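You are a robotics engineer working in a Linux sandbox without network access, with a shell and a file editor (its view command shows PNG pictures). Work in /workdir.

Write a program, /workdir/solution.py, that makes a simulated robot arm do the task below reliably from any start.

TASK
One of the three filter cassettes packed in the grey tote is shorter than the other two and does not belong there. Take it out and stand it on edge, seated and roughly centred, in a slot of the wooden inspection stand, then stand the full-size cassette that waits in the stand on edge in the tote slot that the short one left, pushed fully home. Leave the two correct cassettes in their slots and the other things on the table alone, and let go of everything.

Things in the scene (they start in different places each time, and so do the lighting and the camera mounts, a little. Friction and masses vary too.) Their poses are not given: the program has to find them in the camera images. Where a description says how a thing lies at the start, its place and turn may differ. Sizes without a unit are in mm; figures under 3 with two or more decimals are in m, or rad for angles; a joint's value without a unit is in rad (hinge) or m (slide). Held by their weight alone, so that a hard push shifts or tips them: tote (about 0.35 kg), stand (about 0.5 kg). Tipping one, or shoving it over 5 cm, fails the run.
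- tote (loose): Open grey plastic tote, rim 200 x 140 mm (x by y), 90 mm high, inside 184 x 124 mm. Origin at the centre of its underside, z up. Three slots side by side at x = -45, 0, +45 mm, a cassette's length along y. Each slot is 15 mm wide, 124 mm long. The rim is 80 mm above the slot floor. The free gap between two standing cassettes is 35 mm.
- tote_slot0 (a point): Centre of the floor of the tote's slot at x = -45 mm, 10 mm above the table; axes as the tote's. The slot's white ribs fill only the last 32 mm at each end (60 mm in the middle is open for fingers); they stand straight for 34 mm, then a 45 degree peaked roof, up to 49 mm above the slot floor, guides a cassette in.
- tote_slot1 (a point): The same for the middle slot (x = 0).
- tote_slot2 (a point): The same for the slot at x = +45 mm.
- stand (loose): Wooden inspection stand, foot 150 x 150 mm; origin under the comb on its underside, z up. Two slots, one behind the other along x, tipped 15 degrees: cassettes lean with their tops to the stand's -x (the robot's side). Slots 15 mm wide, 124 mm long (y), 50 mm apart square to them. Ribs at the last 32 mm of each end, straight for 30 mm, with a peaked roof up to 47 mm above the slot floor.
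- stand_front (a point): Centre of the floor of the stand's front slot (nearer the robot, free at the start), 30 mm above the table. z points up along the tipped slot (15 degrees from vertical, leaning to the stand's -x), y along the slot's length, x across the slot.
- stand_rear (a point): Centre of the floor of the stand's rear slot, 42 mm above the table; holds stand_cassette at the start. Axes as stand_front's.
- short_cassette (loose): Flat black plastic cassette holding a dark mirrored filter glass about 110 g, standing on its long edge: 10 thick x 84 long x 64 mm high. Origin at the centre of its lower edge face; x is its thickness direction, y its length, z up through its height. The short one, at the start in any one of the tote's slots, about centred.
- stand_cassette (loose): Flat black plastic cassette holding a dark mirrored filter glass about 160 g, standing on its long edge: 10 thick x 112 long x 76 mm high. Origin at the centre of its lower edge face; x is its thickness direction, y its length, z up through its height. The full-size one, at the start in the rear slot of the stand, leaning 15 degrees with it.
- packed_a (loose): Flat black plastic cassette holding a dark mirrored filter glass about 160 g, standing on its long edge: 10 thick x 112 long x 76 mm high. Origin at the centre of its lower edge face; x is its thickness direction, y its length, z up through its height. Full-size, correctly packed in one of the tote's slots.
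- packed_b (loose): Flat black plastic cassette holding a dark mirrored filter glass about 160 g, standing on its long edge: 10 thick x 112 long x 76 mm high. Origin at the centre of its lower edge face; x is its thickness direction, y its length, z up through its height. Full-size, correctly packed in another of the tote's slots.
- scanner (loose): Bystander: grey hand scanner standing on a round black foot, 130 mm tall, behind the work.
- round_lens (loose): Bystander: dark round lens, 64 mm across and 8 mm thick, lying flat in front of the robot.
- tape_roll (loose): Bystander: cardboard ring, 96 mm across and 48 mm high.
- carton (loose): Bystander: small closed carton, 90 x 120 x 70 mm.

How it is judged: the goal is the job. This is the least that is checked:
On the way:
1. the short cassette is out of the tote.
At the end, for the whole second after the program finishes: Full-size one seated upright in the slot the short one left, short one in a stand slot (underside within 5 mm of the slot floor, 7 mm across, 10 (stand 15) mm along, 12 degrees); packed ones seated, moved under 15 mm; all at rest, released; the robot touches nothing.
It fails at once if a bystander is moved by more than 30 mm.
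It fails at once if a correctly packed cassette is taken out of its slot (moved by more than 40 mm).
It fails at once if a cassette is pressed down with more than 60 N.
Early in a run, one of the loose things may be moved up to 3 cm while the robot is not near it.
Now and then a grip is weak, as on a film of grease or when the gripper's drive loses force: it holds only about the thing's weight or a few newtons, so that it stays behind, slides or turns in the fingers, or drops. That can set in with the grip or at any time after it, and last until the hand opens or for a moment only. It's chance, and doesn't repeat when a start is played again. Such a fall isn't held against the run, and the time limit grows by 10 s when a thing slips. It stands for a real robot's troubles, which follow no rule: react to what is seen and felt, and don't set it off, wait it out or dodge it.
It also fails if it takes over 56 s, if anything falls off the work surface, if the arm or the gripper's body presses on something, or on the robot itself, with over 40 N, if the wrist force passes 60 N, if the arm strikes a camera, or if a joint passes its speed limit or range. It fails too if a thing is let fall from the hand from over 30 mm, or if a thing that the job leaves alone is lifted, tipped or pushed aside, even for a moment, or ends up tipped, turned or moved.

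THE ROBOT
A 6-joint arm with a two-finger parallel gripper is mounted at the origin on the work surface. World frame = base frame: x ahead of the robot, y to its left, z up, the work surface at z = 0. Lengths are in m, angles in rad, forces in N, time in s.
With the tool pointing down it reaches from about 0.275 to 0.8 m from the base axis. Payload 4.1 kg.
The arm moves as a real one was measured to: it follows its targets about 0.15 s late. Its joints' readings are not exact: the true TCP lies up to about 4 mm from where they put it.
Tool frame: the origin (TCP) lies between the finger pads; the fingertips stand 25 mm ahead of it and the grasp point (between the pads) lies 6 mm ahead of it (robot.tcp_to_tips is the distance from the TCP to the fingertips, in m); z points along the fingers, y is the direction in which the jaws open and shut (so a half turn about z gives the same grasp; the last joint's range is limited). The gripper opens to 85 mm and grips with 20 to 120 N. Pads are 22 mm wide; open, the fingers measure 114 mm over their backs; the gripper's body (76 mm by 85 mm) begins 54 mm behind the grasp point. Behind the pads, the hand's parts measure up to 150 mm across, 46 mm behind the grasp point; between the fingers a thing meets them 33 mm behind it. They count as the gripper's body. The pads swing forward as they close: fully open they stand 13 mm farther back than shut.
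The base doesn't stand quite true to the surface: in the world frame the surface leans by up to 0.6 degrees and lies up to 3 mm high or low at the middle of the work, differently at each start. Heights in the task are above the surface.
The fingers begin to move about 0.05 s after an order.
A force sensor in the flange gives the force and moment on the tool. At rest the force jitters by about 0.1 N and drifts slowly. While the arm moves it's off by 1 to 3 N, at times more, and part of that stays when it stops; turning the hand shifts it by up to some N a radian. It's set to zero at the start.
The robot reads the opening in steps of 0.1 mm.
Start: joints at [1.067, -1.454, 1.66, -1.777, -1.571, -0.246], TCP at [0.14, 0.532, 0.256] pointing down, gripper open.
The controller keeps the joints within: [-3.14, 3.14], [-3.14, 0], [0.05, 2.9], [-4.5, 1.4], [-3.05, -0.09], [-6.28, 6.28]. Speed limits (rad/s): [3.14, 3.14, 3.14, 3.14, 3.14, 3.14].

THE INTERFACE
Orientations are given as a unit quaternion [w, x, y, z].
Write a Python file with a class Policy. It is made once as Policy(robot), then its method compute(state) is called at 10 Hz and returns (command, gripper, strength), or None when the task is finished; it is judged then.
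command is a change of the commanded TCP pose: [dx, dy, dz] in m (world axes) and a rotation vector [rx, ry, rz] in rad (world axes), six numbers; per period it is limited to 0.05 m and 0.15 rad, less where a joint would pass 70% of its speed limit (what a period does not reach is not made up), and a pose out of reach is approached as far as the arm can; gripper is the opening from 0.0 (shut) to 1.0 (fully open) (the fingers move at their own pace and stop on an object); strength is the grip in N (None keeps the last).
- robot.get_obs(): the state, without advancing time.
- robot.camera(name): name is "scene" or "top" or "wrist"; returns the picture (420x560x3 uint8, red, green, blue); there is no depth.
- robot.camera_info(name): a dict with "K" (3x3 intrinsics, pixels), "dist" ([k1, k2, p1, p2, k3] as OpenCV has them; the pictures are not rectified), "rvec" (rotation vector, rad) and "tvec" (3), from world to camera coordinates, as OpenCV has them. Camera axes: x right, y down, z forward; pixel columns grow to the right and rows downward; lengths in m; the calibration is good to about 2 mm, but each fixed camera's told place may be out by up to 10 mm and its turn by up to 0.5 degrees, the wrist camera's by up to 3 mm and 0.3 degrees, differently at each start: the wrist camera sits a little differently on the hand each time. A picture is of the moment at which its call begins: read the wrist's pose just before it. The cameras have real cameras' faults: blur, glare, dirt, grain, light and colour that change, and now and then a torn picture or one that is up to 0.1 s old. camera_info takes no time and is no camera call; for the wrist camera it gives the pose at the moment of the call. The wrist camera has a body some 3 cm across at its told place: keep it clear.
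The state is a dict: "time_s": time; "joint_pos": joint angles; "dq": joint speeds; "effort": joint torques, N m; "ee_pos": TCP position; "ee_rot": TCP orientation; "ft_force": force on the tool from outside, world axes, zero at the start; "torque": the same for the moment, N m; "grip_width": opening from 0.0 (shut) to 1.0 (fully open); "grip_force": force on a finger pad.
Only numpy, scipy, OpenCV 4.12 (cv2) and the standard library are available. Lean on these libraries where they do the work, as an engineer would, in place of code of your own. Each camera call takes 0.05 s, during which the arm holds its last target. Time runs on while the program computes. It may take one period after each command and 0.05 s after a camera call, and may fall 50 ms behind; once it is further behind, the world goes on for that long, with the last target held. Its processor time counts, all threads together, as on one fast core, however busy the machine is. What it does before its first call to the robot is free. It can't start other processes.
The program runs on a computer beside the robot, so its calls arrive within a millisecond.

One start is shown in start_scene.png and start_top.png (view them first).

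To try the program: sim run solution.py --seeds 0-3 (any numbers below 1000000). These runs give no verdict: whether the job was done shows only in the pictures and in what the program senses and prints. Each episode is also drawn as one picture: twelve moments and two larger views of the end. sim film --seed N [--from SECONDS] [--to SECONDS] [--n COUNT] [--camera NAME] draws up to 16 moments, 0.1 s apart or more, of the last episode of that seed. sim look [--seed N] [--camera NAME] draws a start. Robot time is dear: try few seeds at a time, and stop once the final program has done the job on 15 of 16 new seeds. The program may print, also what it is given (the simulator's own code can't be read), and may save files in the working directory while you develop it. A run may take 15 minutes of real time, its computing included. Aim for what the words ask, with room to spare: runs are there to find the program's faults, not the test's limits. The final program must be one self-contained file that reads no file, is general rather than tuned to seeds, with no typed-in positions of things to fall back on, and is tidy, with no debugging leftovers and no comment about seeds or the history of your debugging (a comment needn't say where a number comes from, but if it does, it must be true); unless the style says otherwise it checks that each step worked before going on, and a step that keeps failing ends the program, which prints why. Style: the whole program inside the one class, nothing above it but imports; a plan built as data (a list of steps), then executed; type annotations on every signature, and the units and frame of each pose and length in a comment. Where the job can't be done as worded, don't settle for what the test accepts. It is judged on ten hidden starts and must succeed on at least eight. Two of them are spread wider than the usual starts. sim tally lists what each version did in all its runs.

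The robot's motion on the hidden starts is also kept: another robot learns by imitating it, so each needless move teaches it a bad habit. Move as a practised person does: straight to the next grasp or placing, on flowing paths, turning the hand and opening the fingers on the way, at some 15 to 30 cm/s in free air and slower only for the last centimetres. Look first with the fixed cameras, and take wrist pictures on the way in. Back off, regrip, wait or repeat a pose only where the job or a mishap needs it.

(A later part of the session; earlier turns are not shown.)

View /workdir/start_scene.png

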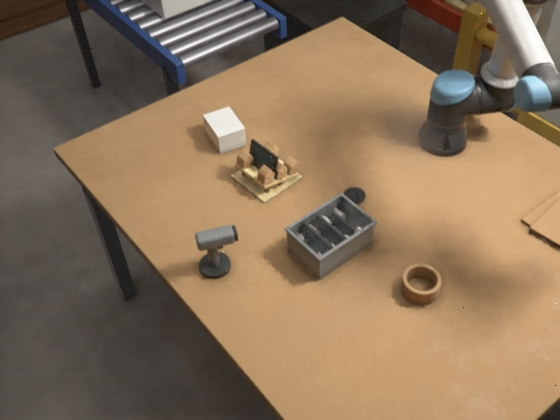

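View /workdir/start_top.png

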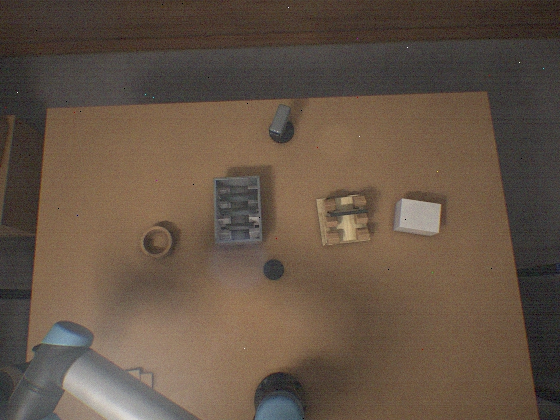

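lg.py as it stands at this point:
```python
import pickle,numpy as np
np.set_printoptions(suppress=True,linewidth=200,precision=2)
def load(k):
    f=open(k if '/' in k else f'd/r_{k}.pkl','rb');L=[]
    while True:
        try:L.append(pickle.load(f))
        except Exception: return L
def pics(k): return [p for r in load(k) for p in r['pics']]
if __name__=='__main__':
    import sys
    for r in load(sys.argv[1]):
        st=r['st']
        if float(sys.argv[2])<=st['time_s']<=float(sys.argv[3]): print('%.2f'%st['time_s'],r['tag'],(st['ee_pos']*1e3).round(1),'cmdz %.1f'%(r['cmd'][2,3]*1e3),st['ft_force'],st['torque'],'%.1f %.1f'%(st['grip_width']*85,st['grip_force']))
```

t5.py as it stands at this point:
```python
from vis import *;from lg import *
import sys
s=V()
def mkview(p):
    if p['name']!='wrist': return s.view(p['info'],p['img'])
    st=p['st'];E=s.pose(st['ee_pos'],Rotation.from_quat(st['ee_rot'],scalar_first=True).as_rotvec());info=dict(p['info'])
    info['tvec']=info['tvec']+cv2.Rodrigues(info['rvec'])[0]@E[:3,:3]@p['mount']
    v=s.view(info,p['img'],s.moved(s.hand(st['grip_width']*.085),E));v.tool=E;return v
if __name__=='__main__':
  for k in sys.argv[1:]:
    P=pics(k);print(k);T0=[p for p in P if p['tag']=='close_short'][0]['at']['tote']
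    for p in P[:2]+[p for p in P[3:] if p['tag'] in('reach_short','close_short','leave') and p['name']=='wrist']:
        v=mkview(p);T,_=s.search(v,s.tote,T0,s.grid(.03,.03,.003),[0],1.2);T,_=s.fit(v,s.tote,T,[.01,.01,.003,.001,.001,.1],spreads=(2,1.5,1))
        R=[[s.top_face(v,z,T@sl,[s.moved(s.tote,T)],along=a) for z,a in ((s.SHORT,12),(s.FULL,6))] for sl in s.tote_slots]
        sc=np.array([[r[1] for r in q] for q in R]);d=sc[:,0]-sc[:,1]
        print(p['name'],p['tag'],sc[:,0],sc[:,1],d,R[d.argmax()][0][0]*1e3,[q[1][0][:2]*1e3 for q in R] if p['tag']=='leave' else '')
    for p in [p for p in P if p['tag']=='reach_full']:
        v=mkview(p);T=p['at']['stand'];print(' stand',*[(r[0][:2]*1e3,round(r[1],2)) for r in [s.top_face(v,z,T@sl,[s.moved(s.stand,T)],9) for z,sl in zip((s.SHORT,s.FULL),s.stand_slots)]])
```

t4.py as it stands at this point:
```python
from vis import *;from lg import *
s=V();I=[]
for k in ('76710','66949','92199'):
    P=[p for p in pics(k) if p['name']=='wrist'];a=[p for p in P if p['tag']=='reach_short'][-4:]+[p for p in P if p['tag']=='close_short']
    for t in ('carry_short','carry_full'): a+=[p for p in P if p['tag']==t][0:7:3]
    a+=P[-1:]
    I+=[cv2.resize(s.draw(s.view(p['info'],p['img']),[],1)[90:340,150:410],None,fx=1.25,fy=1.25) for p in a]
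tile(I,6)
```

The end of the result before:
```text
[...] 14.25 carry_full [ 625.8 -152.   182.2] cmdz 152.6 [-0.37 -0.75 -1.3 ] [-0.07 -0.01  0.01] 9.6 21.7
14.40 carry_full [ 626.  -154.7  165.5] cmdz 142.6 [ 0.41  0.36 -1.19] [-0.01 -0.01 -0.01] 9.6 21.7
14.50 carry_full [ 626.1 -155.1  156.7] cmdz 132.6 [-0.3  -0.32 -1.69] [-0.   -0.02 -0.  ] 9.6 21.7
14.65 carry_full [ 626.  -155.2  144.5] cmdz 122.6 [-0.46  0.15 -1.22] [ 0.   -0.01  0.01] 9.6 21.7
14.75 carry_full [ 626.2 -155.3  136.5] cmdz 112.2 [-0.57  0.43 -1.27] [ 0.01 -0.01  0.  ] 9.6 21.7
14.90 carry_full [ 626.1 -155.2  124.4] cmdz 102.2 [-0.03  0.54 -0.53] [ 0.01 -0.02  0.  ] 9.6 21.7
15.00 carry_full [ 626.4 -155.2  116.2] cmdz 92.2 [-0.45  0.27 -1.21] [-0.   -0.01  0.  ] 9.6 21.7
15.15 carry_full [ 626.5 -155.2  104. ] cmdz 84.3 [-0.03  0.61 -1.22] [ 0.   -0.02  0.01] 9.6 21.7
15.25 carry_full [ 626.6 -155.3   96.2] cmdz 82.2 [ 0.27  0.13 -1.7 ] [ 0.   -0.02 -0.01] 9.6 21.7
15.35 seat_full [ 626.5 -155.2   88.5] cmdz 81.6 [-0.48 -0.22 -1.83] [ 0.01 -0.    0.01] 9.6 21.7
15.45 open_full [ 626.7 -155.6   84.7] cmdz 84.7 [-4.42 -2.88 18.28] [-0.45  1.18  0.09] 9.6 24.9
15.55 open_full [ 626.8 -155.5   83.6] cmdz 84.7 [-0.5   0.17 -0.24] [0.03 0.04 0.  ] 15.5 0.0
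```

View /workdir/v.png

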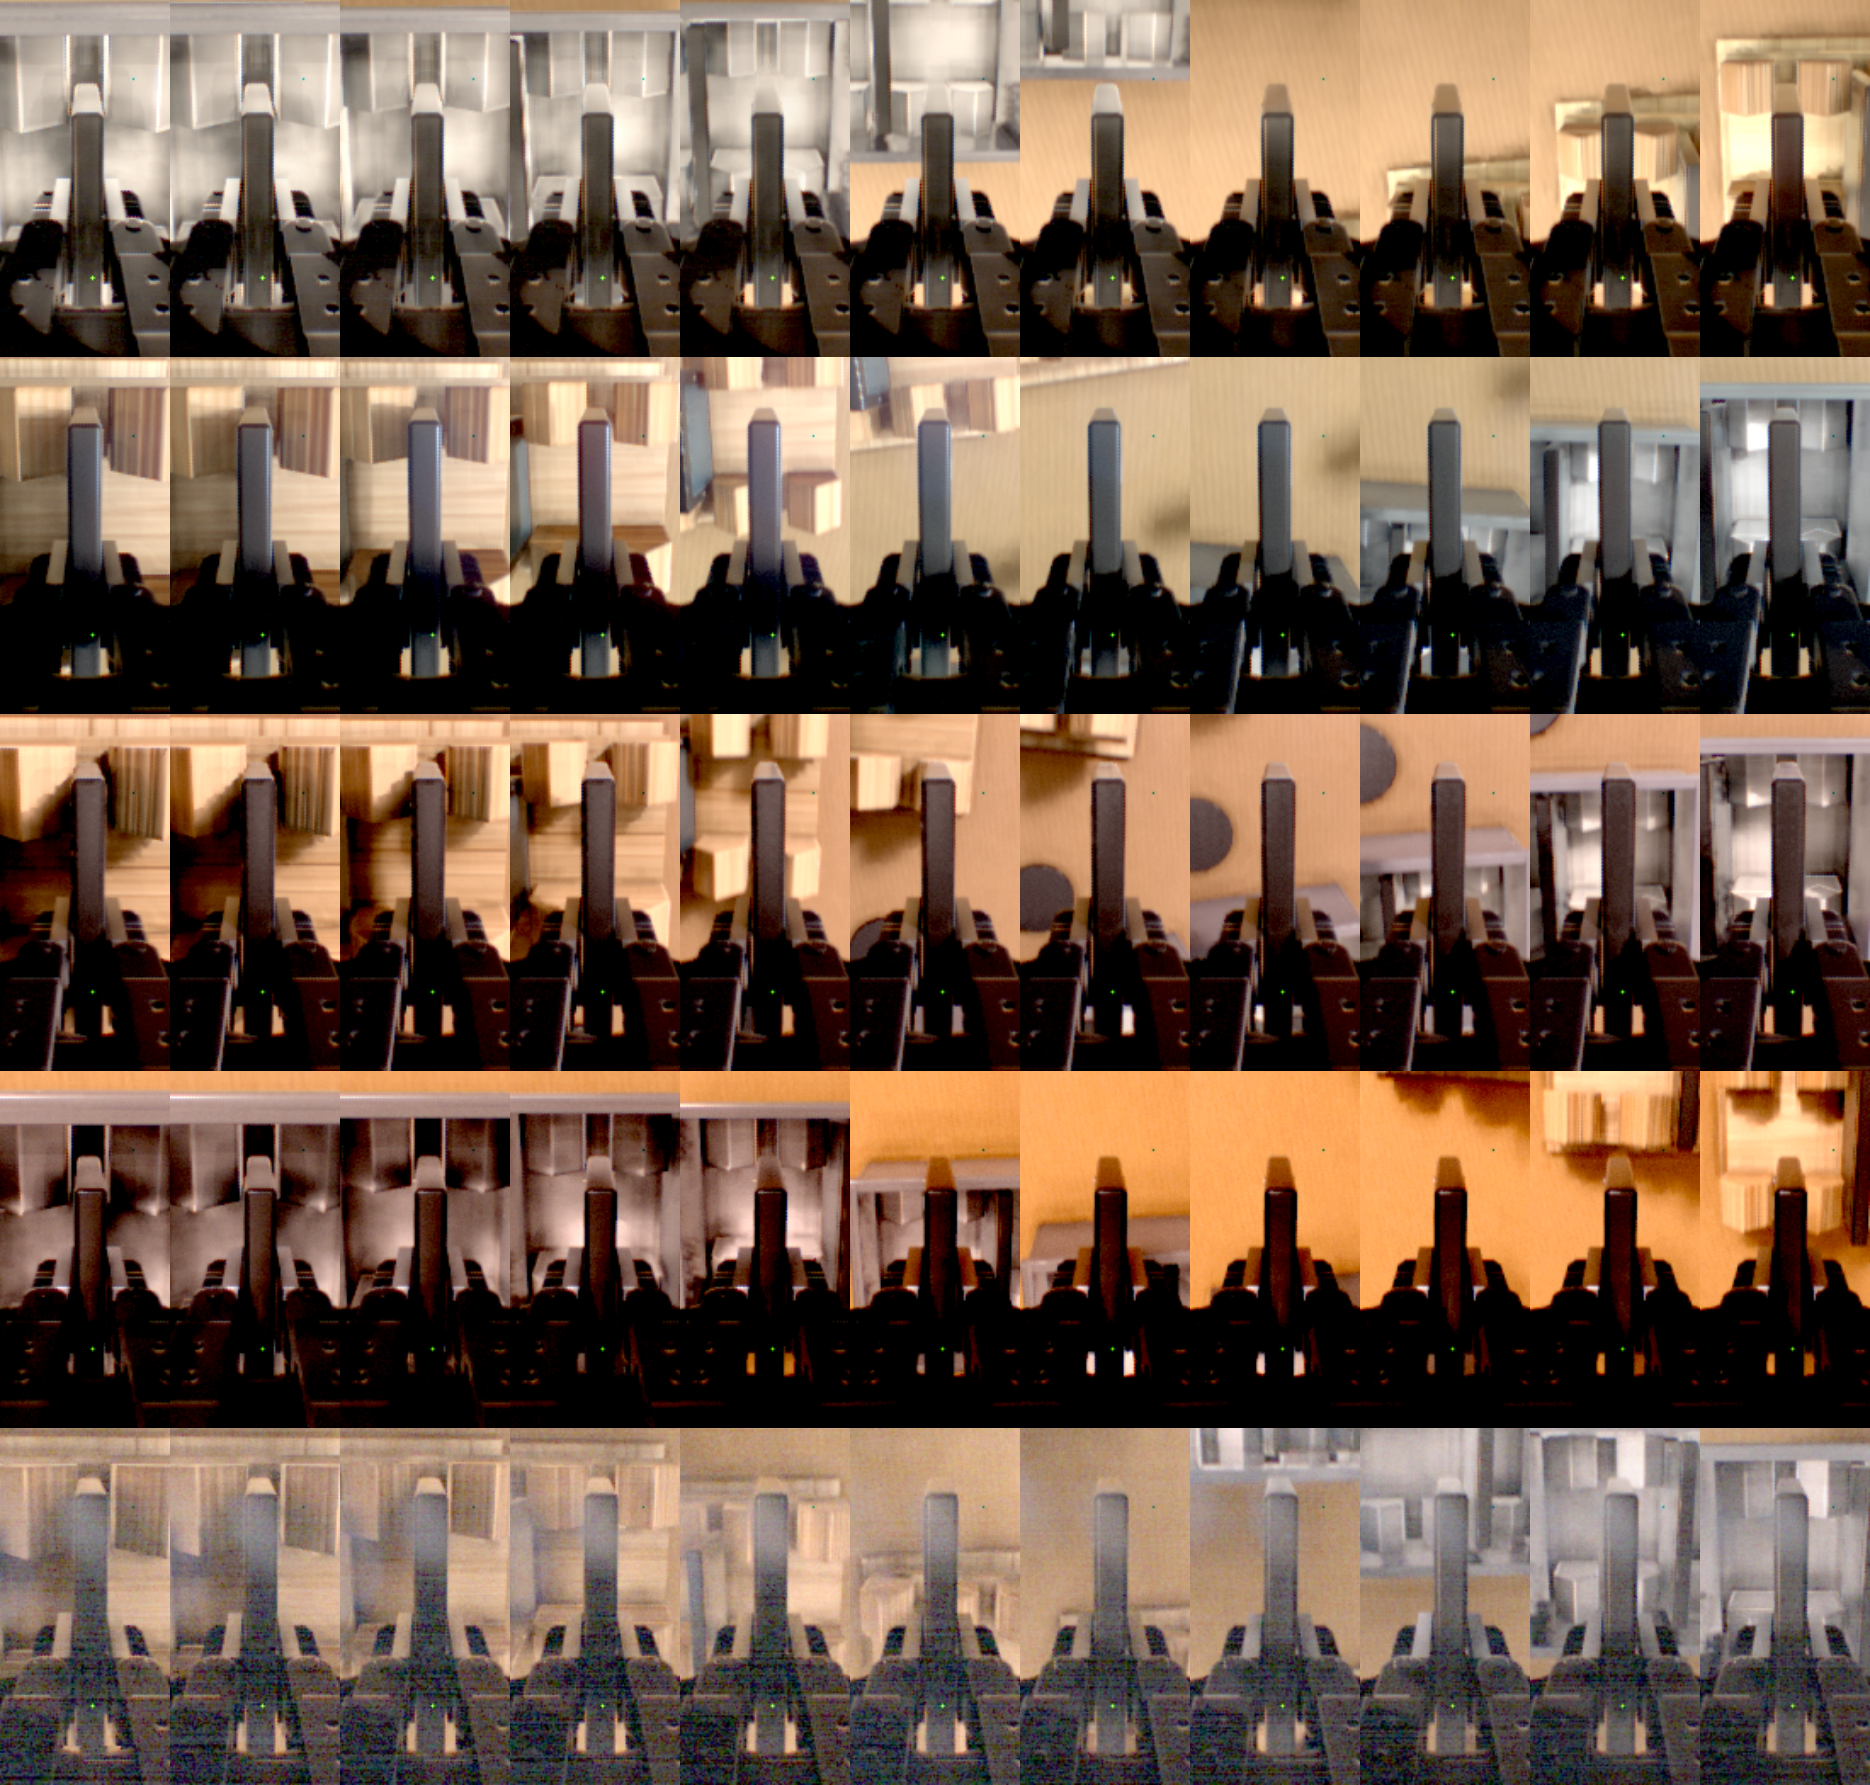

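```bash
cd /workdir; echo 76710 66949 92199 72416 03344 20971 01614 70700 78560 26208 75411 > keys; cat > t7.py <<'E'
from t5 import *
I=[]
for k in open('keys').read().split():
    P=[p for p in pics(k) if p['name']=='wrist'];T0=[p for p in P if p['tag']=='reach_full'][0]['at']['stand']
    Z=[];Z2=[]
    for p in [p for p in P if p['tag']=='carry_short'][-5:]+[p for p in P if p['tag']=='reach_full']:
        v=mkview(p);o=[s.moved(s.full,T0@s.stand_slots[1]@s.pose((-.0025,0,0))),s.moved(s.short,v.tool@np.linalg.inv(s.pose((0,0,.059))@s.pose(r=np.pi*np.array([1,1,0])/2**.5)) if p['held'] else T0@s.stand_slots[0]@s.pose(r=(0,-.08,0)))]
        T,_=s.fit(v,s.stand,T0@s.pose((0,0,.003)),[.01,.01,.01,.002,.002,.1],o,(2.5,1.5,1));Z.append(T[2,3]*1e3)
        T,_=s.fit(v,s.stand,T0@s.pose((0,0,-.003)),[.01,.01,.01,.002,.002,.1],o,(2.5,1.5,1,.7,.7));Z2.append(T[2,3]*1e3)
        if k in('72416','70700','26208') and len(Z) in(4,9): I.append(s.draw(v,[s.moved(s.stand,T)]+o,4)[480:1160,680:1580])
    print(k,np.round(Z,1),np.round(Z2,1))
tile(I,2)
E
python3 t7.py
```

View /workdir/v.png

```text
76710 [3.6 4.  3.  3.9 4.1 4.1 4.2 4.2 3.9 4.3] [4.1 4.1 2.8 3.9 3.7 3.9 4.3 4.5 3.9 4.3]
66949 [3.4 2.4 2.  1.7 2.1 4.5 1.9 2.  2.4 1.5] [3.3 2.2 1.6 1.6 1.9 0.6 2.  1.6 2.1 1.5]
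92199 [ 0.1 -0.1 -1.4 -2.8 -1.   0.1 -0.2 -0.2 -0.7 -0.9] [-0.3  1.1 -0.7 -2.4  0.   0.6 -2.4  0.6 -0.1 -0.9]
72416 [ 1.8  1.   0.   0.4  0.1  1.2  1.1  0.6  0.9 -2.5] [ 1.9  1.4  0.1  1.1 -0.   1.5  1.8  0.4  0.8 -2.4]
03344 [2.  3.  3.1 2.9 2.9 3.1 3.1 2.7 2.8 2.1] [1.7 3.1 3.3 3.1 2.5 3.2 3.2 3.1 2.9 2.4]
20971 [2.6 1.5 0.7 1.2 1.7 1.6 1.9 1.6 2.1 1.2] [2.5 2.1 0.4 0.2 1.5 2.7 1.6 1.9 1.  1.3]
01614 [7.8 5.8 6.1 6.3 6.1 6.5 6.7 6.7 6.1 6.2] [8.1 5.8 6.1 6.2 5.7 6.4 6.4 6.4 6.1 6.4]
70700 [7.  6.8 6.9 6.6 3.3 7.  6.4 6.5 6.2 6.1] [7.4 7.1 7.4 7.6 3.2 5.5 7.5 7.3 6.6 6.5]
78560 [4.8 4.3 4.6 3.1 3.4 3.5 3.4 3.2 3.  2.4] [4.8 4.6 5.  3.4 3.4 3.6 3.4 3.2 2.9 2.6]
26208 [ 4.3 -0.2 -0.1  0.9  1.3  1.8  1.5  1.4  0.9  0.2] [4.4 0.4 0.2 1.2 1.3 2.1 1.7 1.7 0.9 0.2]
75411 [1.  1.  1.6 2.3 2.6 3.1 2.6 1.8 0.7 0.1] [ 0.8  1.1  1.8  2.9  2.9  3.4  3.1  1.9  0.1 -0.2]
```

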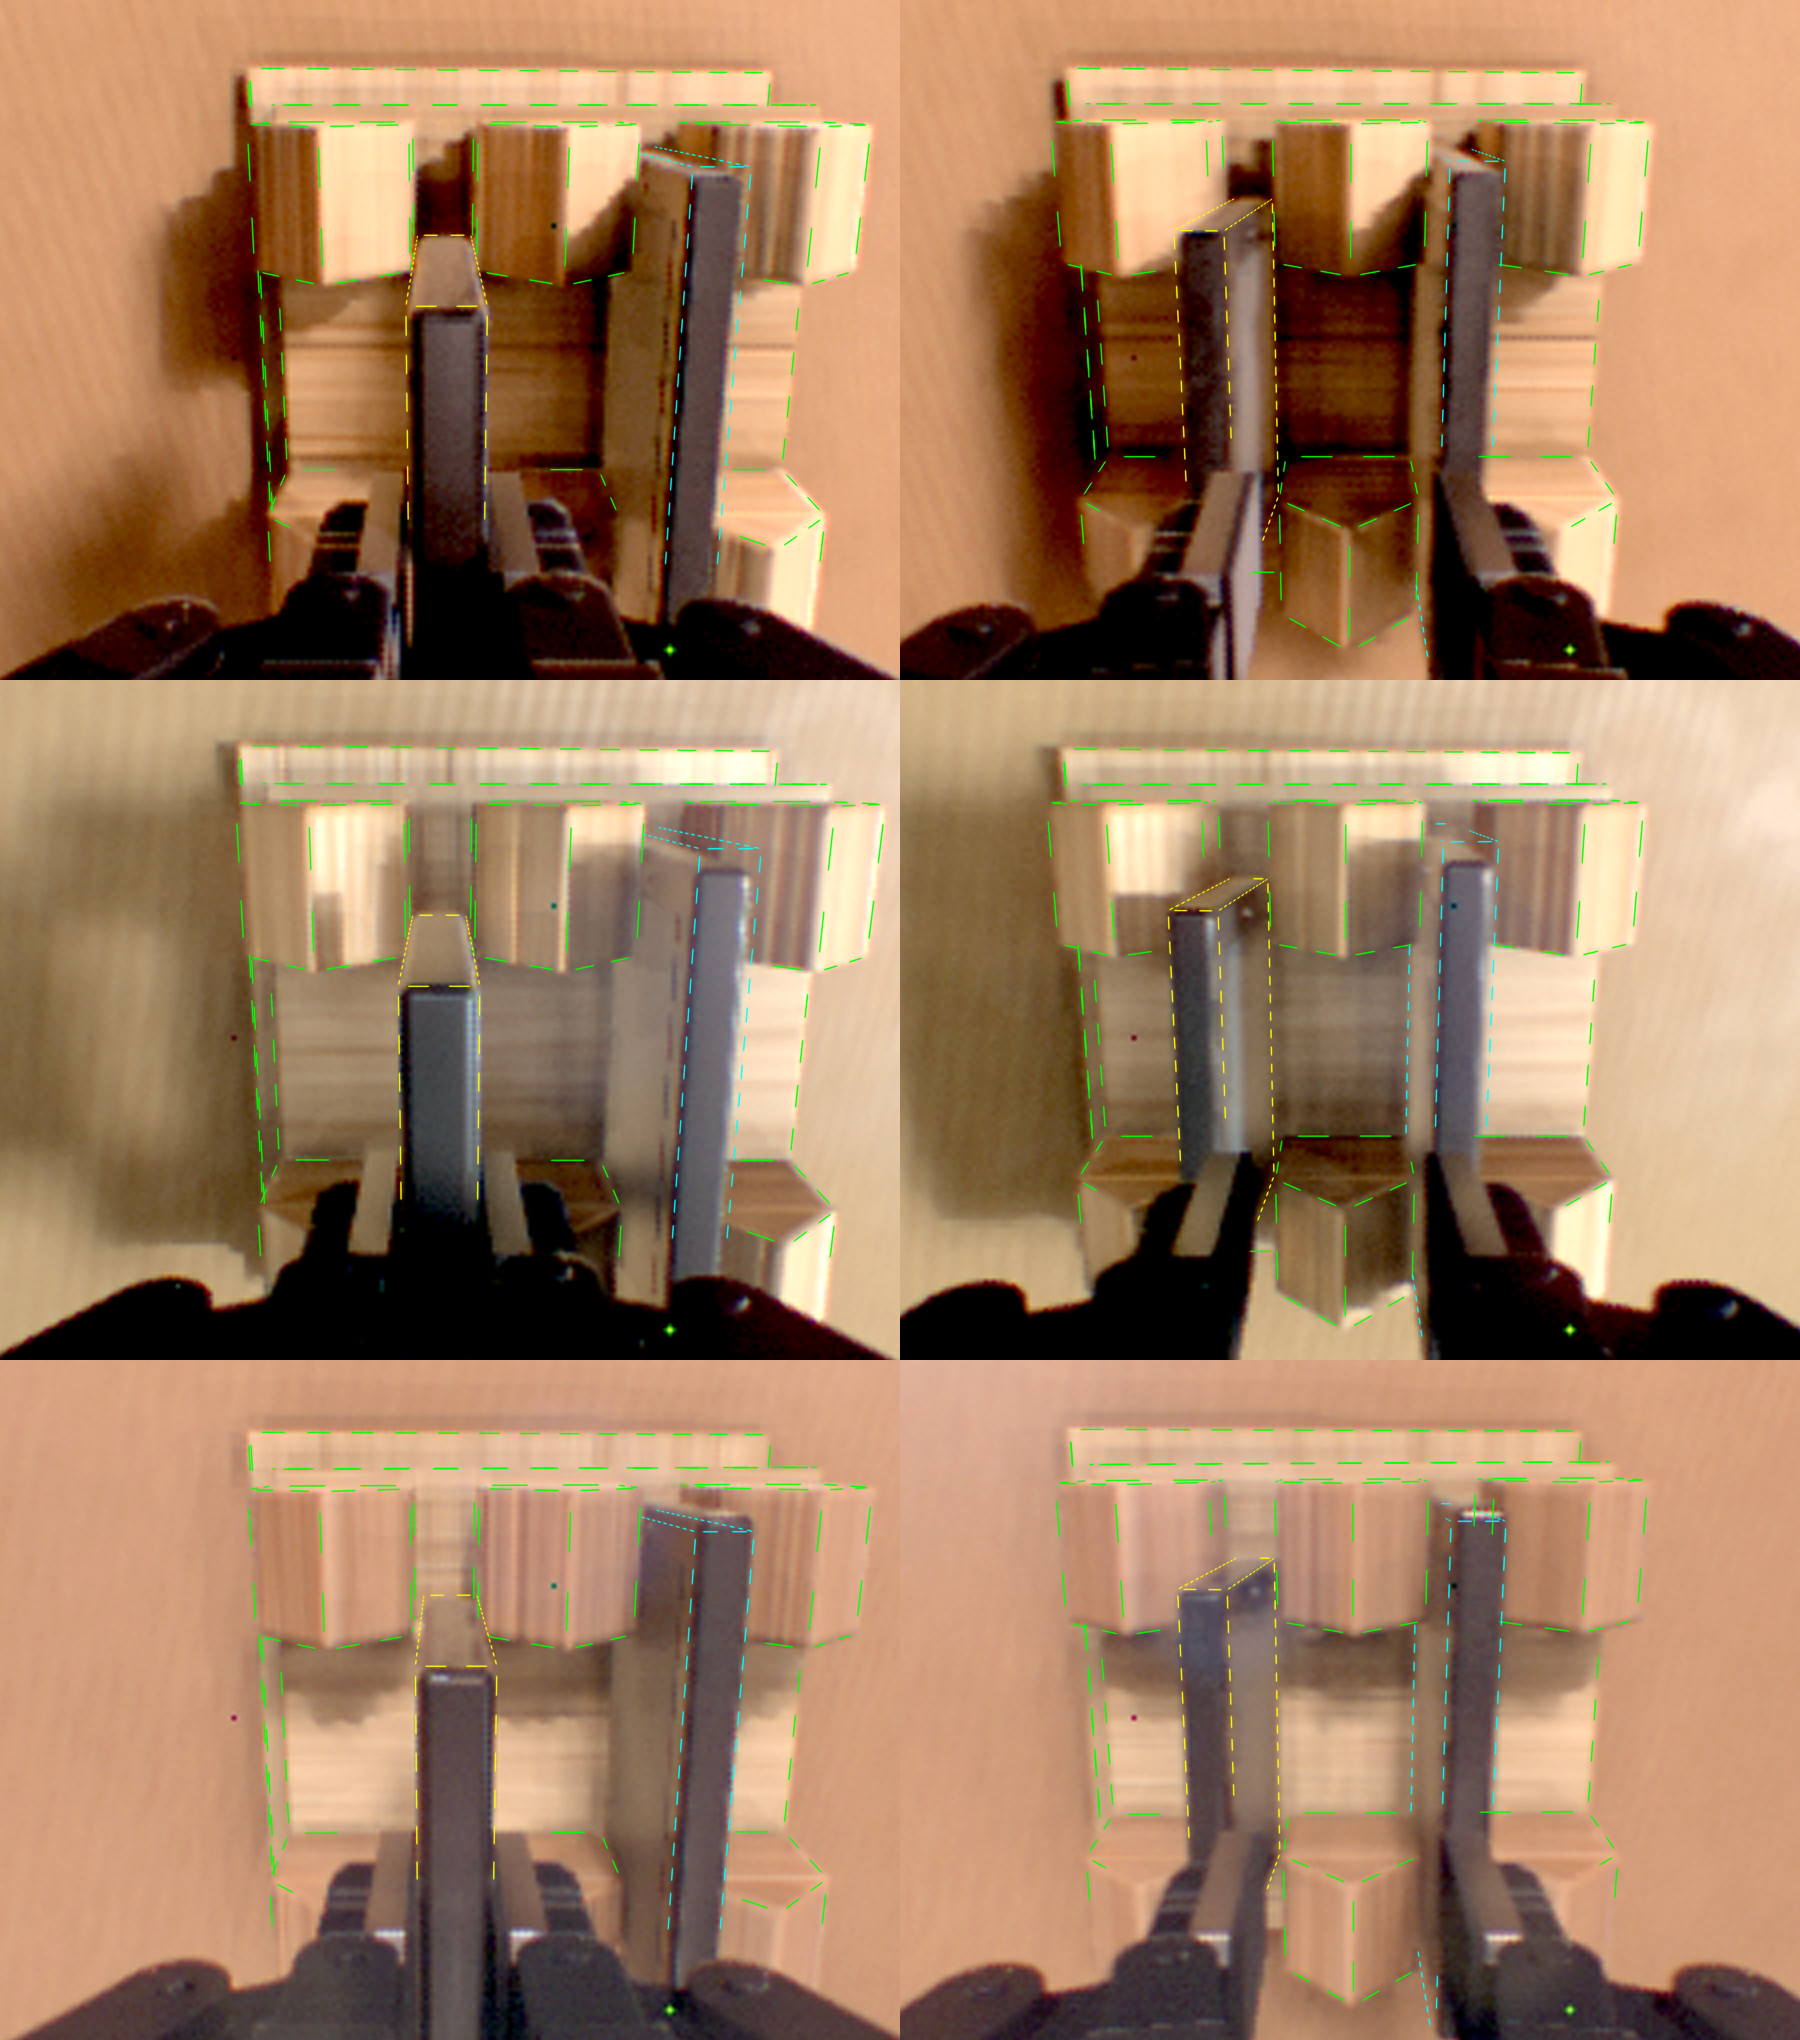

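```bash
cd /workdir; cat > t8.py <<'E'
from t5 import *
import time
down=s.pose(r=np.pi*np.array([1,1,0])/2**.5)
def held_model(size):
    m=s.box((-.005,.005),(-size[0]/2,size[0]/2),(0,size[1]),.003)
    k=(m.pts[:,1]>.012)&((abs(m.pts[:,0])>.004)|(abs(m.pts[:,0])<.0035));rep=np.where(abs(m.dirs[:,0])>0,4,1)*k
    d=m.dirs.copy();d[abs(d[:,2])>0]*=3
    return NS(pts=np.repeat(m.pts,rep,0),dirs=np.repeat(d,rep,0),planes=m.planes)
def track(v,size,prev):
    piv=s.pose((0,0,size[1]-.015));m=s.moved(held_model(size),np.linalg.inv(piv));T0=v.tool@prev@piv
    G=s.grid(.006,.016,.001)[:,[2,0,1]]-[0,0,.012];turns=np.radians(np.arange(-15,16,3))
    Ts=[T0@s.pose(r=(a,0,0)) for a in turns]
    sc=np.array([s.scores(v,s.moved(m,t),G@T0[:3,:3].T,.7) for t in Ts])
    pen=sc-.3*abs(turns)[:,None]-abs(G)@[0,15,2.5]
    i,j=np.unravel_index(pen.argmax(),sc.shape);T=Ts[i].copy();T[:3,3]+=T0[:3,:3]@G[j]
    T,sup=s.fit(v,m,T,[.001,.001,.004,.04,.005,.005],(),(1.5,1))
    return np.linalg.inv(v.tool)@T@np.linalg.inv(piv),sc[i,j],sup
for k in open('keys').read().split():
    P=[p for p in pics(k) if p['name']=='wrist']
    for c,size,g in (('short',s.SHORT,.059),('full',s.FULL,.067)):
        nom=np.linalg.inv(s.pose((0,0,g))@down);R=[];prev=nom
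        for p in [p for p in P if p['tag'] in('close_'+c,'carry_'+c)]:
            v=mkview(p)
            if not R: prev=np.linalg.inv(v.tool)@s.fit(v,held_model(size),v.tool@nom,[.001,.003,1e-4,1e-3,.005,.005],(),(3,2,1.5,1))[0]
            T,sc,sup=track(v,size,prev);R.append(np.r_[f6(np.linalg.inv(prev)@T)[1:4],sc,sup])
        R=np.array(R);print(k,c,f6(np.linalg.inv(nom)@prev)[:2],'dz',R[:,1].round(0).astype(int),'dy %.1f th %.1f'%(abs(R[:,0]).max(),abs(R[:,2]).max()),R[:,3:].min(0))
        if c=='short':
            p=[p for p in P if p['tag']=='reach_full'][0]
E
python3 t8.py
cat > t9.py <<'E'
from t5 import *
import itertools
D=[]
for k in open('keys').read().split():
    P=pics(k);q=[p for p in P if p['tag']=='close_short'][0];T0=q['at']['tote'];L=[]
    for p in P[:2]+[p for p in P[3:] if p['tag']=='reach_short'][:4]:
        v=mkview(p);T,_=s.search(v,s.tote,T0,s.grid(.03,.03,.003),[0],1.2);T,_=s.fit(v,s.tote,T,[.01,.01,.003,.001,.001,.1],spreads=(2,1.5,1))
        S=[]
        for sl in s.tote_slots:
            for size,along in((s.SHORT,20),(s.FULL,6)):
                across=3;half=round(size[0]*500);xs=np.arange(-across-7,across+8);ys=np.arange(-half-along-2,half+along+3);X=T@sl
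                pts=np.stack(np.meshgrid(xs/1e3,ys/1e3,[size[1]]),-1)[:,:,0]@X[:3,:3].T+X[:3,3]
                im=np.log(cv2.remap(v.img,s.project(v,pts).astype(np.float32),None,cv2.INTER_LINEAR,borderMode=cv2.BORDER_REPLICATE)+.1)
                seen=s.clear(v,pts[:,[across+3,across+11]].reshape(-1,3),[s.moved(s.tote,T)]).reshape(-1,2).all(1)
                S.append((im,cv2.erode(seen.astype(np.float32)[:,None],np.ones((3,1))),half,along))
        L.append(S)
    D.append((q['slot'],L))
def sc(im,seen,half,along,c1,c2,pen,we):
    across=3
    def st(g,c): e=(g*g).sum(2);return e/(e+c*c)*seen
    end=st(np.gradient(cv2.blur(im,(5,1)),axis=0),c1);side=st(np.gradient(cv2.blur(im,(1,7)),axis=1),c2)
    i,j=np.mgrid[half+2:half+3+2*along,7:8+2*across]
    side=cv2.blur(side,(1,2*half-3))/np.maximum(cv2.blur(seen,(1,2*half-3)),.3)
    inner=cv2.dilate(end,np.ones((21,1)))
    return ((side[i,j-5]+side[i,j+5]-side[i,j-1]-side[i,j+1]+end[i-half,j]+end[i+half,j]-we*(inner[i-half+14,j]+inner[i+half-14,j]))/4-pen*np.clip(abs(i-half-2-along)-4,0,4)/4).max()
for prm in itertools.product((.05,.08,.13),(.06,.12),(0,.1,.2),(1,1.5)):
    M=[]
    for k,L in D:
        a=np.array([[sc(*x,*prm) for x in S] for S in L]).reshape(len(L),3,2);d=a[...,0]-a[...,1]
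        mg=lambda v:v[k]-np.delete(v,k).max()
        M.append([mg(d[0]+d[1]),mg(d[2:].mean(0)),d[-2:,k].mean()])
    M=np.array(M);print(prm,M.min(0),M.mean(0))
E
python3 t9.py
```

```text
76710 short [-0.3  0. ] dz [ 2 -1 -5 -2 -6 -3  1  0  0] dy 16.0 th 12.5 [0.61 0.67]
76710 full [-0.1 -0.2] dz [ -4  -4  -2 -10   0   0  -3  -4  -1 -22] dy 9.2 th 6.5 [0.77 0.75]
66949 short [ 0.2 -0.1] dz [  1  -1  -3  -5  -3  -5  -3 -14 -17 -16  -2] dy 2.6 th 0.6 [0.63 0.72]
66949 full [ 0.2 -0.4] dz [ 1  0 -3 -1 -1 -1 -1 -1  0 -1  0] dy 11.1 th 8.4 [0.86 0.82]
92199 short [ 0.1 -0.9] dz [-15 -10  -8 -18 -15 -12  -8  -8  -8  -2] dy 9.3 th 12.4 [0.73 0.54]
92199 full [-0.3  0.4] dz [ 0 -3 -2 -2 -8  1 -3  0 -4  2] dy 8.5 th 6.4 [0.78 0.71]
72416 short [ 0.2 -0.4] dz [  0   0  -1 -14  -2 -13  -3  -4  -3  -4  -3  -2  -4  -3] dy 15.0 th 12.2 [0.69 0.69]
72416 full [-0.2  0.2] dz [-2 -8 -8 -7 -7 -4 -6 -8 -8 -2 -6 -6 -2 -5] dy 8.9 th 6.2 [0.66 0.7 ]
03344 short [-0.  -0.1] dz [-7  3  2  4  4  3 -1 -7 -7  2  3  3  3  0] dy 13.7 th 11.9 [0.79 0.78]
03344 full [-0.2 -0.3] dz [ 0 -3 -1 -3 -4 -5 -3 -4 -1 -2 -2 -2 -2 -2] dy 9.0 th 6.6 [0.79 0.7 ]
20971 short [ 0.1 -1.3] dz [ -4   2   1   0   4  -2  -2 -12 -12   4 -11 -20   7   5   4] dy 16.5 th 14.9 [0.7 0.7]
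20971 full [-0.2  0.2] dz [ -3  -4   0  -3  -5  -5  -5  -5  -2   1   1  -6   2  -6 -12] dy 9.1 th 6.5 [0.78 0.7 ]
01614 short [-0.   0.2] dz [ 1  0  0  1  2 -1 -1  2  1  1  3 -1  5] dy 14.2 th 11.9 [0.39 0.6 ]
01614 full [-0.2 -0.2] dz [ 0 -4 -5 -2 -1 -2 -4 -1 -1  0 -2 -1 -2] dy 8.6 th 6.3 [0.51 0.68]
70700 short [-0.1  0.3] dz [-2 -6 -4  2  2 -9 -8 -8 -9 -6  4 -5 -4 -4] dy 14.0 th 11.8 [0.7  0.75]
70700 full [-0.1 -0.4] dz [ -2  -3  -3  -2 -24 -11 -18 -18 -18 -10  -8  -4  -4  -4] dy 8.1 th 6.3 [0.8  0.74]
78560 short [ 0.2 -0.5] dz [  0  -1   2   1  -7   0  -4 -12 -12 -20  -7 -12  -6   0] dy 16.2 th 12.2 [0.74 0.74]
78560 full [-0.  -0.8] dz [ -5  -3  -4  -5  -4 -12 -11 -12   2   2  -4  -1  -1  -4] dy 11.6 th 8.5 [0.83 0.8 ]
26208 short [ 0.  -0.6] dz [ -1   0  -2   0  -1  -3 -10  -3   2  -3   1   3  -2] dy 14.4 th 12.1 [0.56 0.59]
26208 full [-0.   0.6] dz [-4 -5 -1 -1 -2 -1 -1 -2 -5 -1  0  1 -7] dy 8.6 th 6.5 [0.78 0.63]
75411 short [-0.  -0.5] dz [ -4  -2  -2  -5  -5  -5  -5 -19  -7  -8 -11  -5  -6 -10  -5] dy 15.7 th 12.1 [0.73 0.76]
75411 full [0.2 0.3] dz [ 0 -1 -1 -1 -1 -1 -4 -6 -1 -2 -1 -2 -1 -4] dy 8.7 th 6.1 [0.82 0.75]
(0.05, 0.06, 0, 1) [0.32 0.11 0.17] [0.73 0.35 0.39]
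(0.05, 0.06, 0, 1.5) [0.41 0.11 0.16] [0.84 0.44 0.48]
(0.05, 0.06, 0.1, 1) [0.4  0.16 0.19] [0.85 0.43 0.4 ]
(0.05, 0.06, 0.1, 1.5) [0.48 0.15 0.18] [0.95 0.52 0.5 ]
(0.05, 0.06, 0.2, 1) [0.4  0.14 0.2 ] [0.92 0.47 0.41]
(0.05, 0.06, 0.2, 1.5) [0.48 0.16 0.19] [1.03 0.56 0.51]
(0.05, 0.12, 0, 1) [0.34 0.14 0.21] [0.74 0.36 0.4 ]
(0.05, 0.12, 0, 1.5) [0.41 0.11 0.19] [0.85 0.45 0.5 ]
(0.05, 0.12, 0.1, 1) [0.46 0.17 0.22] [0.86 0.44 0.41]
(0.05, 0.12, 0.1, 1.5) [0.53 0.17 0.22] [0.97 0.53 0.51]
(0.05, 0.12, 0.2, 1) [0.55 0.15 0.23] [0.94 0.47 0.42]
(0.05, 0.12, 0.2, 1.5) [0.58 0.17 0.23] [1.04 0.56 0.53]
(0.08, 0.06, 0, 1) [0.24 0.18 0.21] [0.71 0.38 0.42]
(0.08, 0.06, 0, 1.5) [0.27 0.21 0.22] [0.82 0.48 0.53]
(0.08, 0.06, 0.1, 1) [0.37 0.24 0.22] [0.85 0.47 0.44]
(0.08, 0.06, 0.1, 1.5) [0.42 0.26 0.23] [0.95 0.58 0.55]
(0.08, 0.06, 0.2, 1) [0.44 0.22 0.24] [0.92 0.53 0.45]
(0.08, 0.06, 0.2, 1.5) [0.48 0.26 0.24] [1.03 0.63 0.57]
(0.08, 0.12, 0, 1) [0.23 0.21 0.25] [0.71 0.39 0.43]
(0.08, 0.12, 0, 1.5) [0.25 0.21 0.24] [0.82 0.49 0.55]
(0.08, 0.12, 0.1, 1) [0.36 0.25 0.26] [0.85 0.48 0.45]
(0.08, 0.12, 0.1, 1.5) [0.4  0.28 0.26] [0.95 0.58 0.57]
(0.08, 0.12, 0.2, 1) [0.43 0.23 0.27] [0.93 0.53 0.46]
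(0.08, 0.12, 0.2, 1.5) [0.47 0.27 0.27] [1.03 0.63 0.58]
(0.13, 0.06, 0, 1) [0.14 0.22 0.24] [0.59 0.38 0.42]
(0.13, 0.06, 0, 1.5) [0.17 0.32 0.32] [0.69 0.48 0.55]
(0.13, 0.06, 0.1, 1) [0.28 0.3  0.29] [0.74 0.47 0.44]
(0.13, 0.06, 0.1, 1.5) [0.3  0.37 0.34] [0.83 0.58 0.57]
(0.13, 0.06, 0.2, 1) [0.29 0.32 0.3 ] [0.8  0.54 0.46]
(0.13, 0.06, 0.2, 1.5) [0.31 0.38 0.35] [0.89 0.64 0.59]
(0.13, 0.12, 0, 1) [0.15 0.25 0.27] [0.6  0.38 0.43]
(0.13, 0.12, 0, 1.5) [0.17 0.32 0.33] [0.69 0.49 0.56]
(0.13, 0.12, 0.1, 1) [0.27 0.31 0.31] [0.74 0.48 0.45]
(0.13, 0.12, 0.1, 1.5) [0.3  0.36 0.35] [0.83 0.59 0.58]
(0.13, 0.12, 0.2, 1) [0.29 0.32 0.32] [0.8  0.54 0.47]
(0.13, 0.12, 0.2, 1.5) [0.32 0.37 0.36] [0.89 0.65 0.6 ]
```

```bash
cd /workdir; cat > t10.py <<'E'
from t5 import *
down=s.pose(r=np.pi*np.array([1,1,0])/2**.5)
def end(v,size,T):
    ys=size[0]/2+np.arange(-60,61)*.00025
    pts=np.stack(np.meshgrid(np.arange(-5,6)*.0005,ys,[size[1]]),-1)[:,:,0]@T[:3,:3].T+T[:3,3]
    p=cv2.remap(v.img,s.project(v,pts).astype(np.float32),None,cv2.INTER_CUBIC)[...,:2].mean((1,2))
    from scipy.ndimage import gaussian_filter1d as gf
    g=gf(p,2,order=1);con=g/(gf(p,2)+.15);i=con[6:-6].argmax()+6
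    w=np.maximum(g[i-6:i+7]-g[i]/2,0)
    return (w@ys[i-6:i+7]/w.sum()-size[0]/2)*1e3,con[i]
for k in open('keys').read().split():
    P=[p for p in pics(k) if p['name']=='wrist']
    for c,size,g in (('short',s.SHORT,.059),('full',s.FULL,.067)):
        nom=np.linalg.inv(s.pose((0,0,g))@down)
        R=np.array([end(v,size,v.tool@nom) for v in [mkview(p) for p in P if p['tag'] in('close_'+c,'carry_'+c)]])
        print(k,c,'%.1f'%R[0,0],(R[1:,0]-R[0,0]).round(2),'%.3f'%R[:,1].min())
E
python3 t10.py; python3 - <<'E'
import sys;sys.path.insert(0,'/workdir')
from lg import *
for k in open('keys').read().split():
    L=load(k)
    for c in('short','full'): print(k,c,' '.join('%.0f'%r['st']['grip_force'] for r in L if r['tag'] in('carry_'+c,'seat_'+c)))
E
```

```text
76710 short 0.4 [-0.02  0.   -0.1  -2.54 -2.5  -2.39 -2.39 -2.39] 0.071
76710 full -1.9 [-0.01 -0.05  2.04  2.09  2.15  2.15  2.06  2.08  8.97] 0.095
66949 short 0.3 [0.09 0.15 0.11 0.14 0.07 0.08 0.12 0.1  0.04 0.09] 0.083
66949 full -0.1 [-0.    0.05 -0.02 -0.07 -0.08 -0.03  7.58  7.7   7.47  7.  ] 0.152
92199 short 6.3 [ 0.   -0.04 -0.02 -0.03 -0.01 -0.01 -0.01  2.29  2.31] 0.060
92199 full -1.5 [ 0.03 -0.01 -0.05 -0.04 -0.05 -0.04 -0.02  8.74  8.22] 0.050
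72416 short -0.1 [-0.01 -0.16  0.55 -0.02 -0.03  0.08  0.07  0.1   0.04  0.01 -0.07 -0.11 -0.01] 0.091
72416 full 0.3 [-0.   -0.02 -0.04 -0.05 -0.04 -0.03 -0.06 -0.05 -0.08 -0.01  7.36  7.19  6.79] 0.196
03344 short 0.2 [-0.    0.    0.   -0.03 -0.04 -0.04  0.06  0.08  0.02 -0.    0.03  0.02  1.35] 0.120
03344 full 0.0 [ 0.01  0.02 -0.    0.05  0.09  0.12  0.08  0.04  0.09  0.13  0.12  0.09 -0.03] 0.129
20971 short -1.1 [ 0.09  0.21  0.28  0.17  0.27  0.31  0.29 -2.22 12.65 -2.27 -2.3   0.15  0.13  0.13] 0.110
20971 full 0.3 [-0.01 -0.    0.04  0.02 -0.03 -0.02 -0.03 -0.03 -0.06 -0.02  0.01  7.37  7.06  6.56] 0.205
01614 short 0.3 [ -0.    -0.04  -0.09  -0.02  -0.06  -0.04   0.07 -12.18 -10.96  -9.67  -0.06   0.1 ] 0.030
01614 full 0.1 [0.01 0.03 0.04 0.07 0.13 0.08 0.13 0.05 0.06 0.15 0.15 0.07] 0.089
70700 short 0.5 [ 0.03  0.04  0.09  0.04  0.08  0.06  0.1   0.04  0.04  0.05  0.01  0.01 -0.01] 0.115
70700 full -0.2 [0.01 0.91 0.94 0.93 0.91 0.9  0.86 0.89 0.87 0.91 0.91 0.89 7.08] 0.129
78560 short -0.3 [ 0.    0.03  0.03  0.04 -0.03 -0.    0.05  0.06  0.07  0.05  0.03  0.01  0.02] 0.171
78560 full -0.6 [-0.02 -0.02 -0.02 -0.05 -0.08 -0.06 -0.04 -0.09 -0.09 -0.06  0.02 -0.   -0.06] 0.200
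26208 short -0.0 [ 0.04 -2.28 -2.26 -2.26 -2.29 -2.26 -2.31 -2.32 -2.37 -2.4  -2.4  -2.43] 0.082
26208 full 0.3 [0.03 0.03 0.03 0.03 0.07 0.07 0.1  0.15 0.2  0.23 7.44 7.14] 0.051
75411 short -0.3 [ 0.01  0.06  0.05  0.13  0.06  0.07  8.67  8.66  8.65  8.65 -2.22 -2.23 -2.21 -2.23] 0.063
75411 full 0.5 [-0.   -0.01  0.01  0.04  0.02  0.02 -0.01 -0.1  -0.11 -0.05 -0.08  7.04  6.5 ] 0.102
76710 short 33 32 32 32 32 32 32 32 32 32 32 32 32 32 32 32 32 32 32 32 32 32 32 32 32 32 32 32 32 32 32 32 32
76710 full 29 29 29 29 29 29 29 29 29 29 29 29 29 29 29 29 29 29 29 29 29 29 29 29 29 29 29 29 29 29 29 29 29
66949 short 29 29 29 29 29 29 29 29 29 29 29 29 29 29 29 29 29 29 29 29 29 29 29 29 29 29 29 29 29 29 29 29 29 29 29 29 29
66949 full 31 30 30 30 31 31 31 31 31 31 31 31 31 31 31 31 31 31 31 31 31 31 31 31 31 31 31 31 31 31 31 31 31 31 31
92199 short 28 28 28 28 28 28 28 28 28 28 28 28 28 28 28 28 28 28 28 28 28 28 28 28 28 28 28 28 28 28 28 28
92199 full 24 24 24 24 24 24 24 24 25 25 25 25 25 24 24 24 24 24 24 24 24 24 24 24 24 24 24 24 24 24 24 24 24 24
72416 short 25 25 25 25 25 25 25 25 25 25 25 25 25 25 25 25 25 25 25 25 25 25 25 25 25 25 25 25 25 25 25 25 25 25 25 25 25 25 25 25 25
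72416 full 24 23 23 24 24 24 24 24 24 24 24 24 24 24 24 24 24 24 24 24 24 24 24 24 24 24 24 24 24 24 24 24
03344 short 23 23 23 23 23 23 23 23 23 23 23 23 23 23 23 23 23 23 23 23 23 23 23 23 23 27 27 27 27 27
03344 full 24 24 24 24 24 24 24 24 24 24 24 24 24 24 24 24 24 24 24 24 24 24 24 24 24 24 24 24 24 24 24 24 24 24 24
20971 short 24 24 24 24 24 24 24 24 24 24 24 24 24 24 24 24 24 24 24 24 24 24 24 24 24 24 24 24 24 24 24 24 24 24 24 24 24 24
20971 full 26 26 26 26 26 26 26 26 26 26 26 26 26 26 26 26 26 26 26 26 26 26 26 26 26 26 26 26 26 26 26 26 26 26 26
01614 short 24 24 24 24 24 24 24 24 24 24 24 24 24 24 24 24 24 24 24 24 24 24 24 24 24 24 24 24 24 24 24 24 24 24 24 24
01614 full 27 26 26 26 26 26 26 26 26 26 26 26 26 26 26 26 26 26 26 26 26 26 26 26 26 26 26 26 26 26 26 27
70700 short 25 25 25 25 25 25 25 25 25 25 25 25 25 25 25 25 25 25 25 25 25 25 25 25 25 25 25 25 25 25 25 25 25 25 25 25 25 25 25
70700 full 24 24 23 23 22 22 22 22 22 22 22 22 22 22 22 22 22 22 22 22 22 22 22 22 22 22 22 22 22 22
78560 short 25 25 25 25 25 25 25 25 25 25 25 25 25 24 24 24 24 24 24 24 25 24 24 24 24 24 24 24 24 24 24 24 24 24 24 24 24 24
78560 full 25 24 24 24 25 25 25 25 25 25 25 25 24 25 25 25 25 25 25 25 25 25 25 25 25 25 25 25 25 25 25 25 25 25 25
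26208 short 24 24 24 24 24 24 24 24 24 24 24 24 24 24 24 24 24 24 24 24 24 24 24 24 24 24 24 24 24 24 24 24 24 24
26208 full 22 22 22 22 22 22 22 22 22 22 22 22 22 22 22 22 22 22 22 22 22 22 22 22 22 22 22 22 22 22 22 22 22 22
75411 short 23 23 23 23 23 23 23 23 23 23 23 23 23 23 23 23 23 23 23 23 23 23 23 23 23 23 23 23 23 23 23 23 23 23 23 23 24
75411 full 24 24 24 24 24 24 24 24 24 24 24 24 24 24 24 24 24 24 24 24 24 24 24 24 24 24 24 24 24 24 24 24 24 24 24
```

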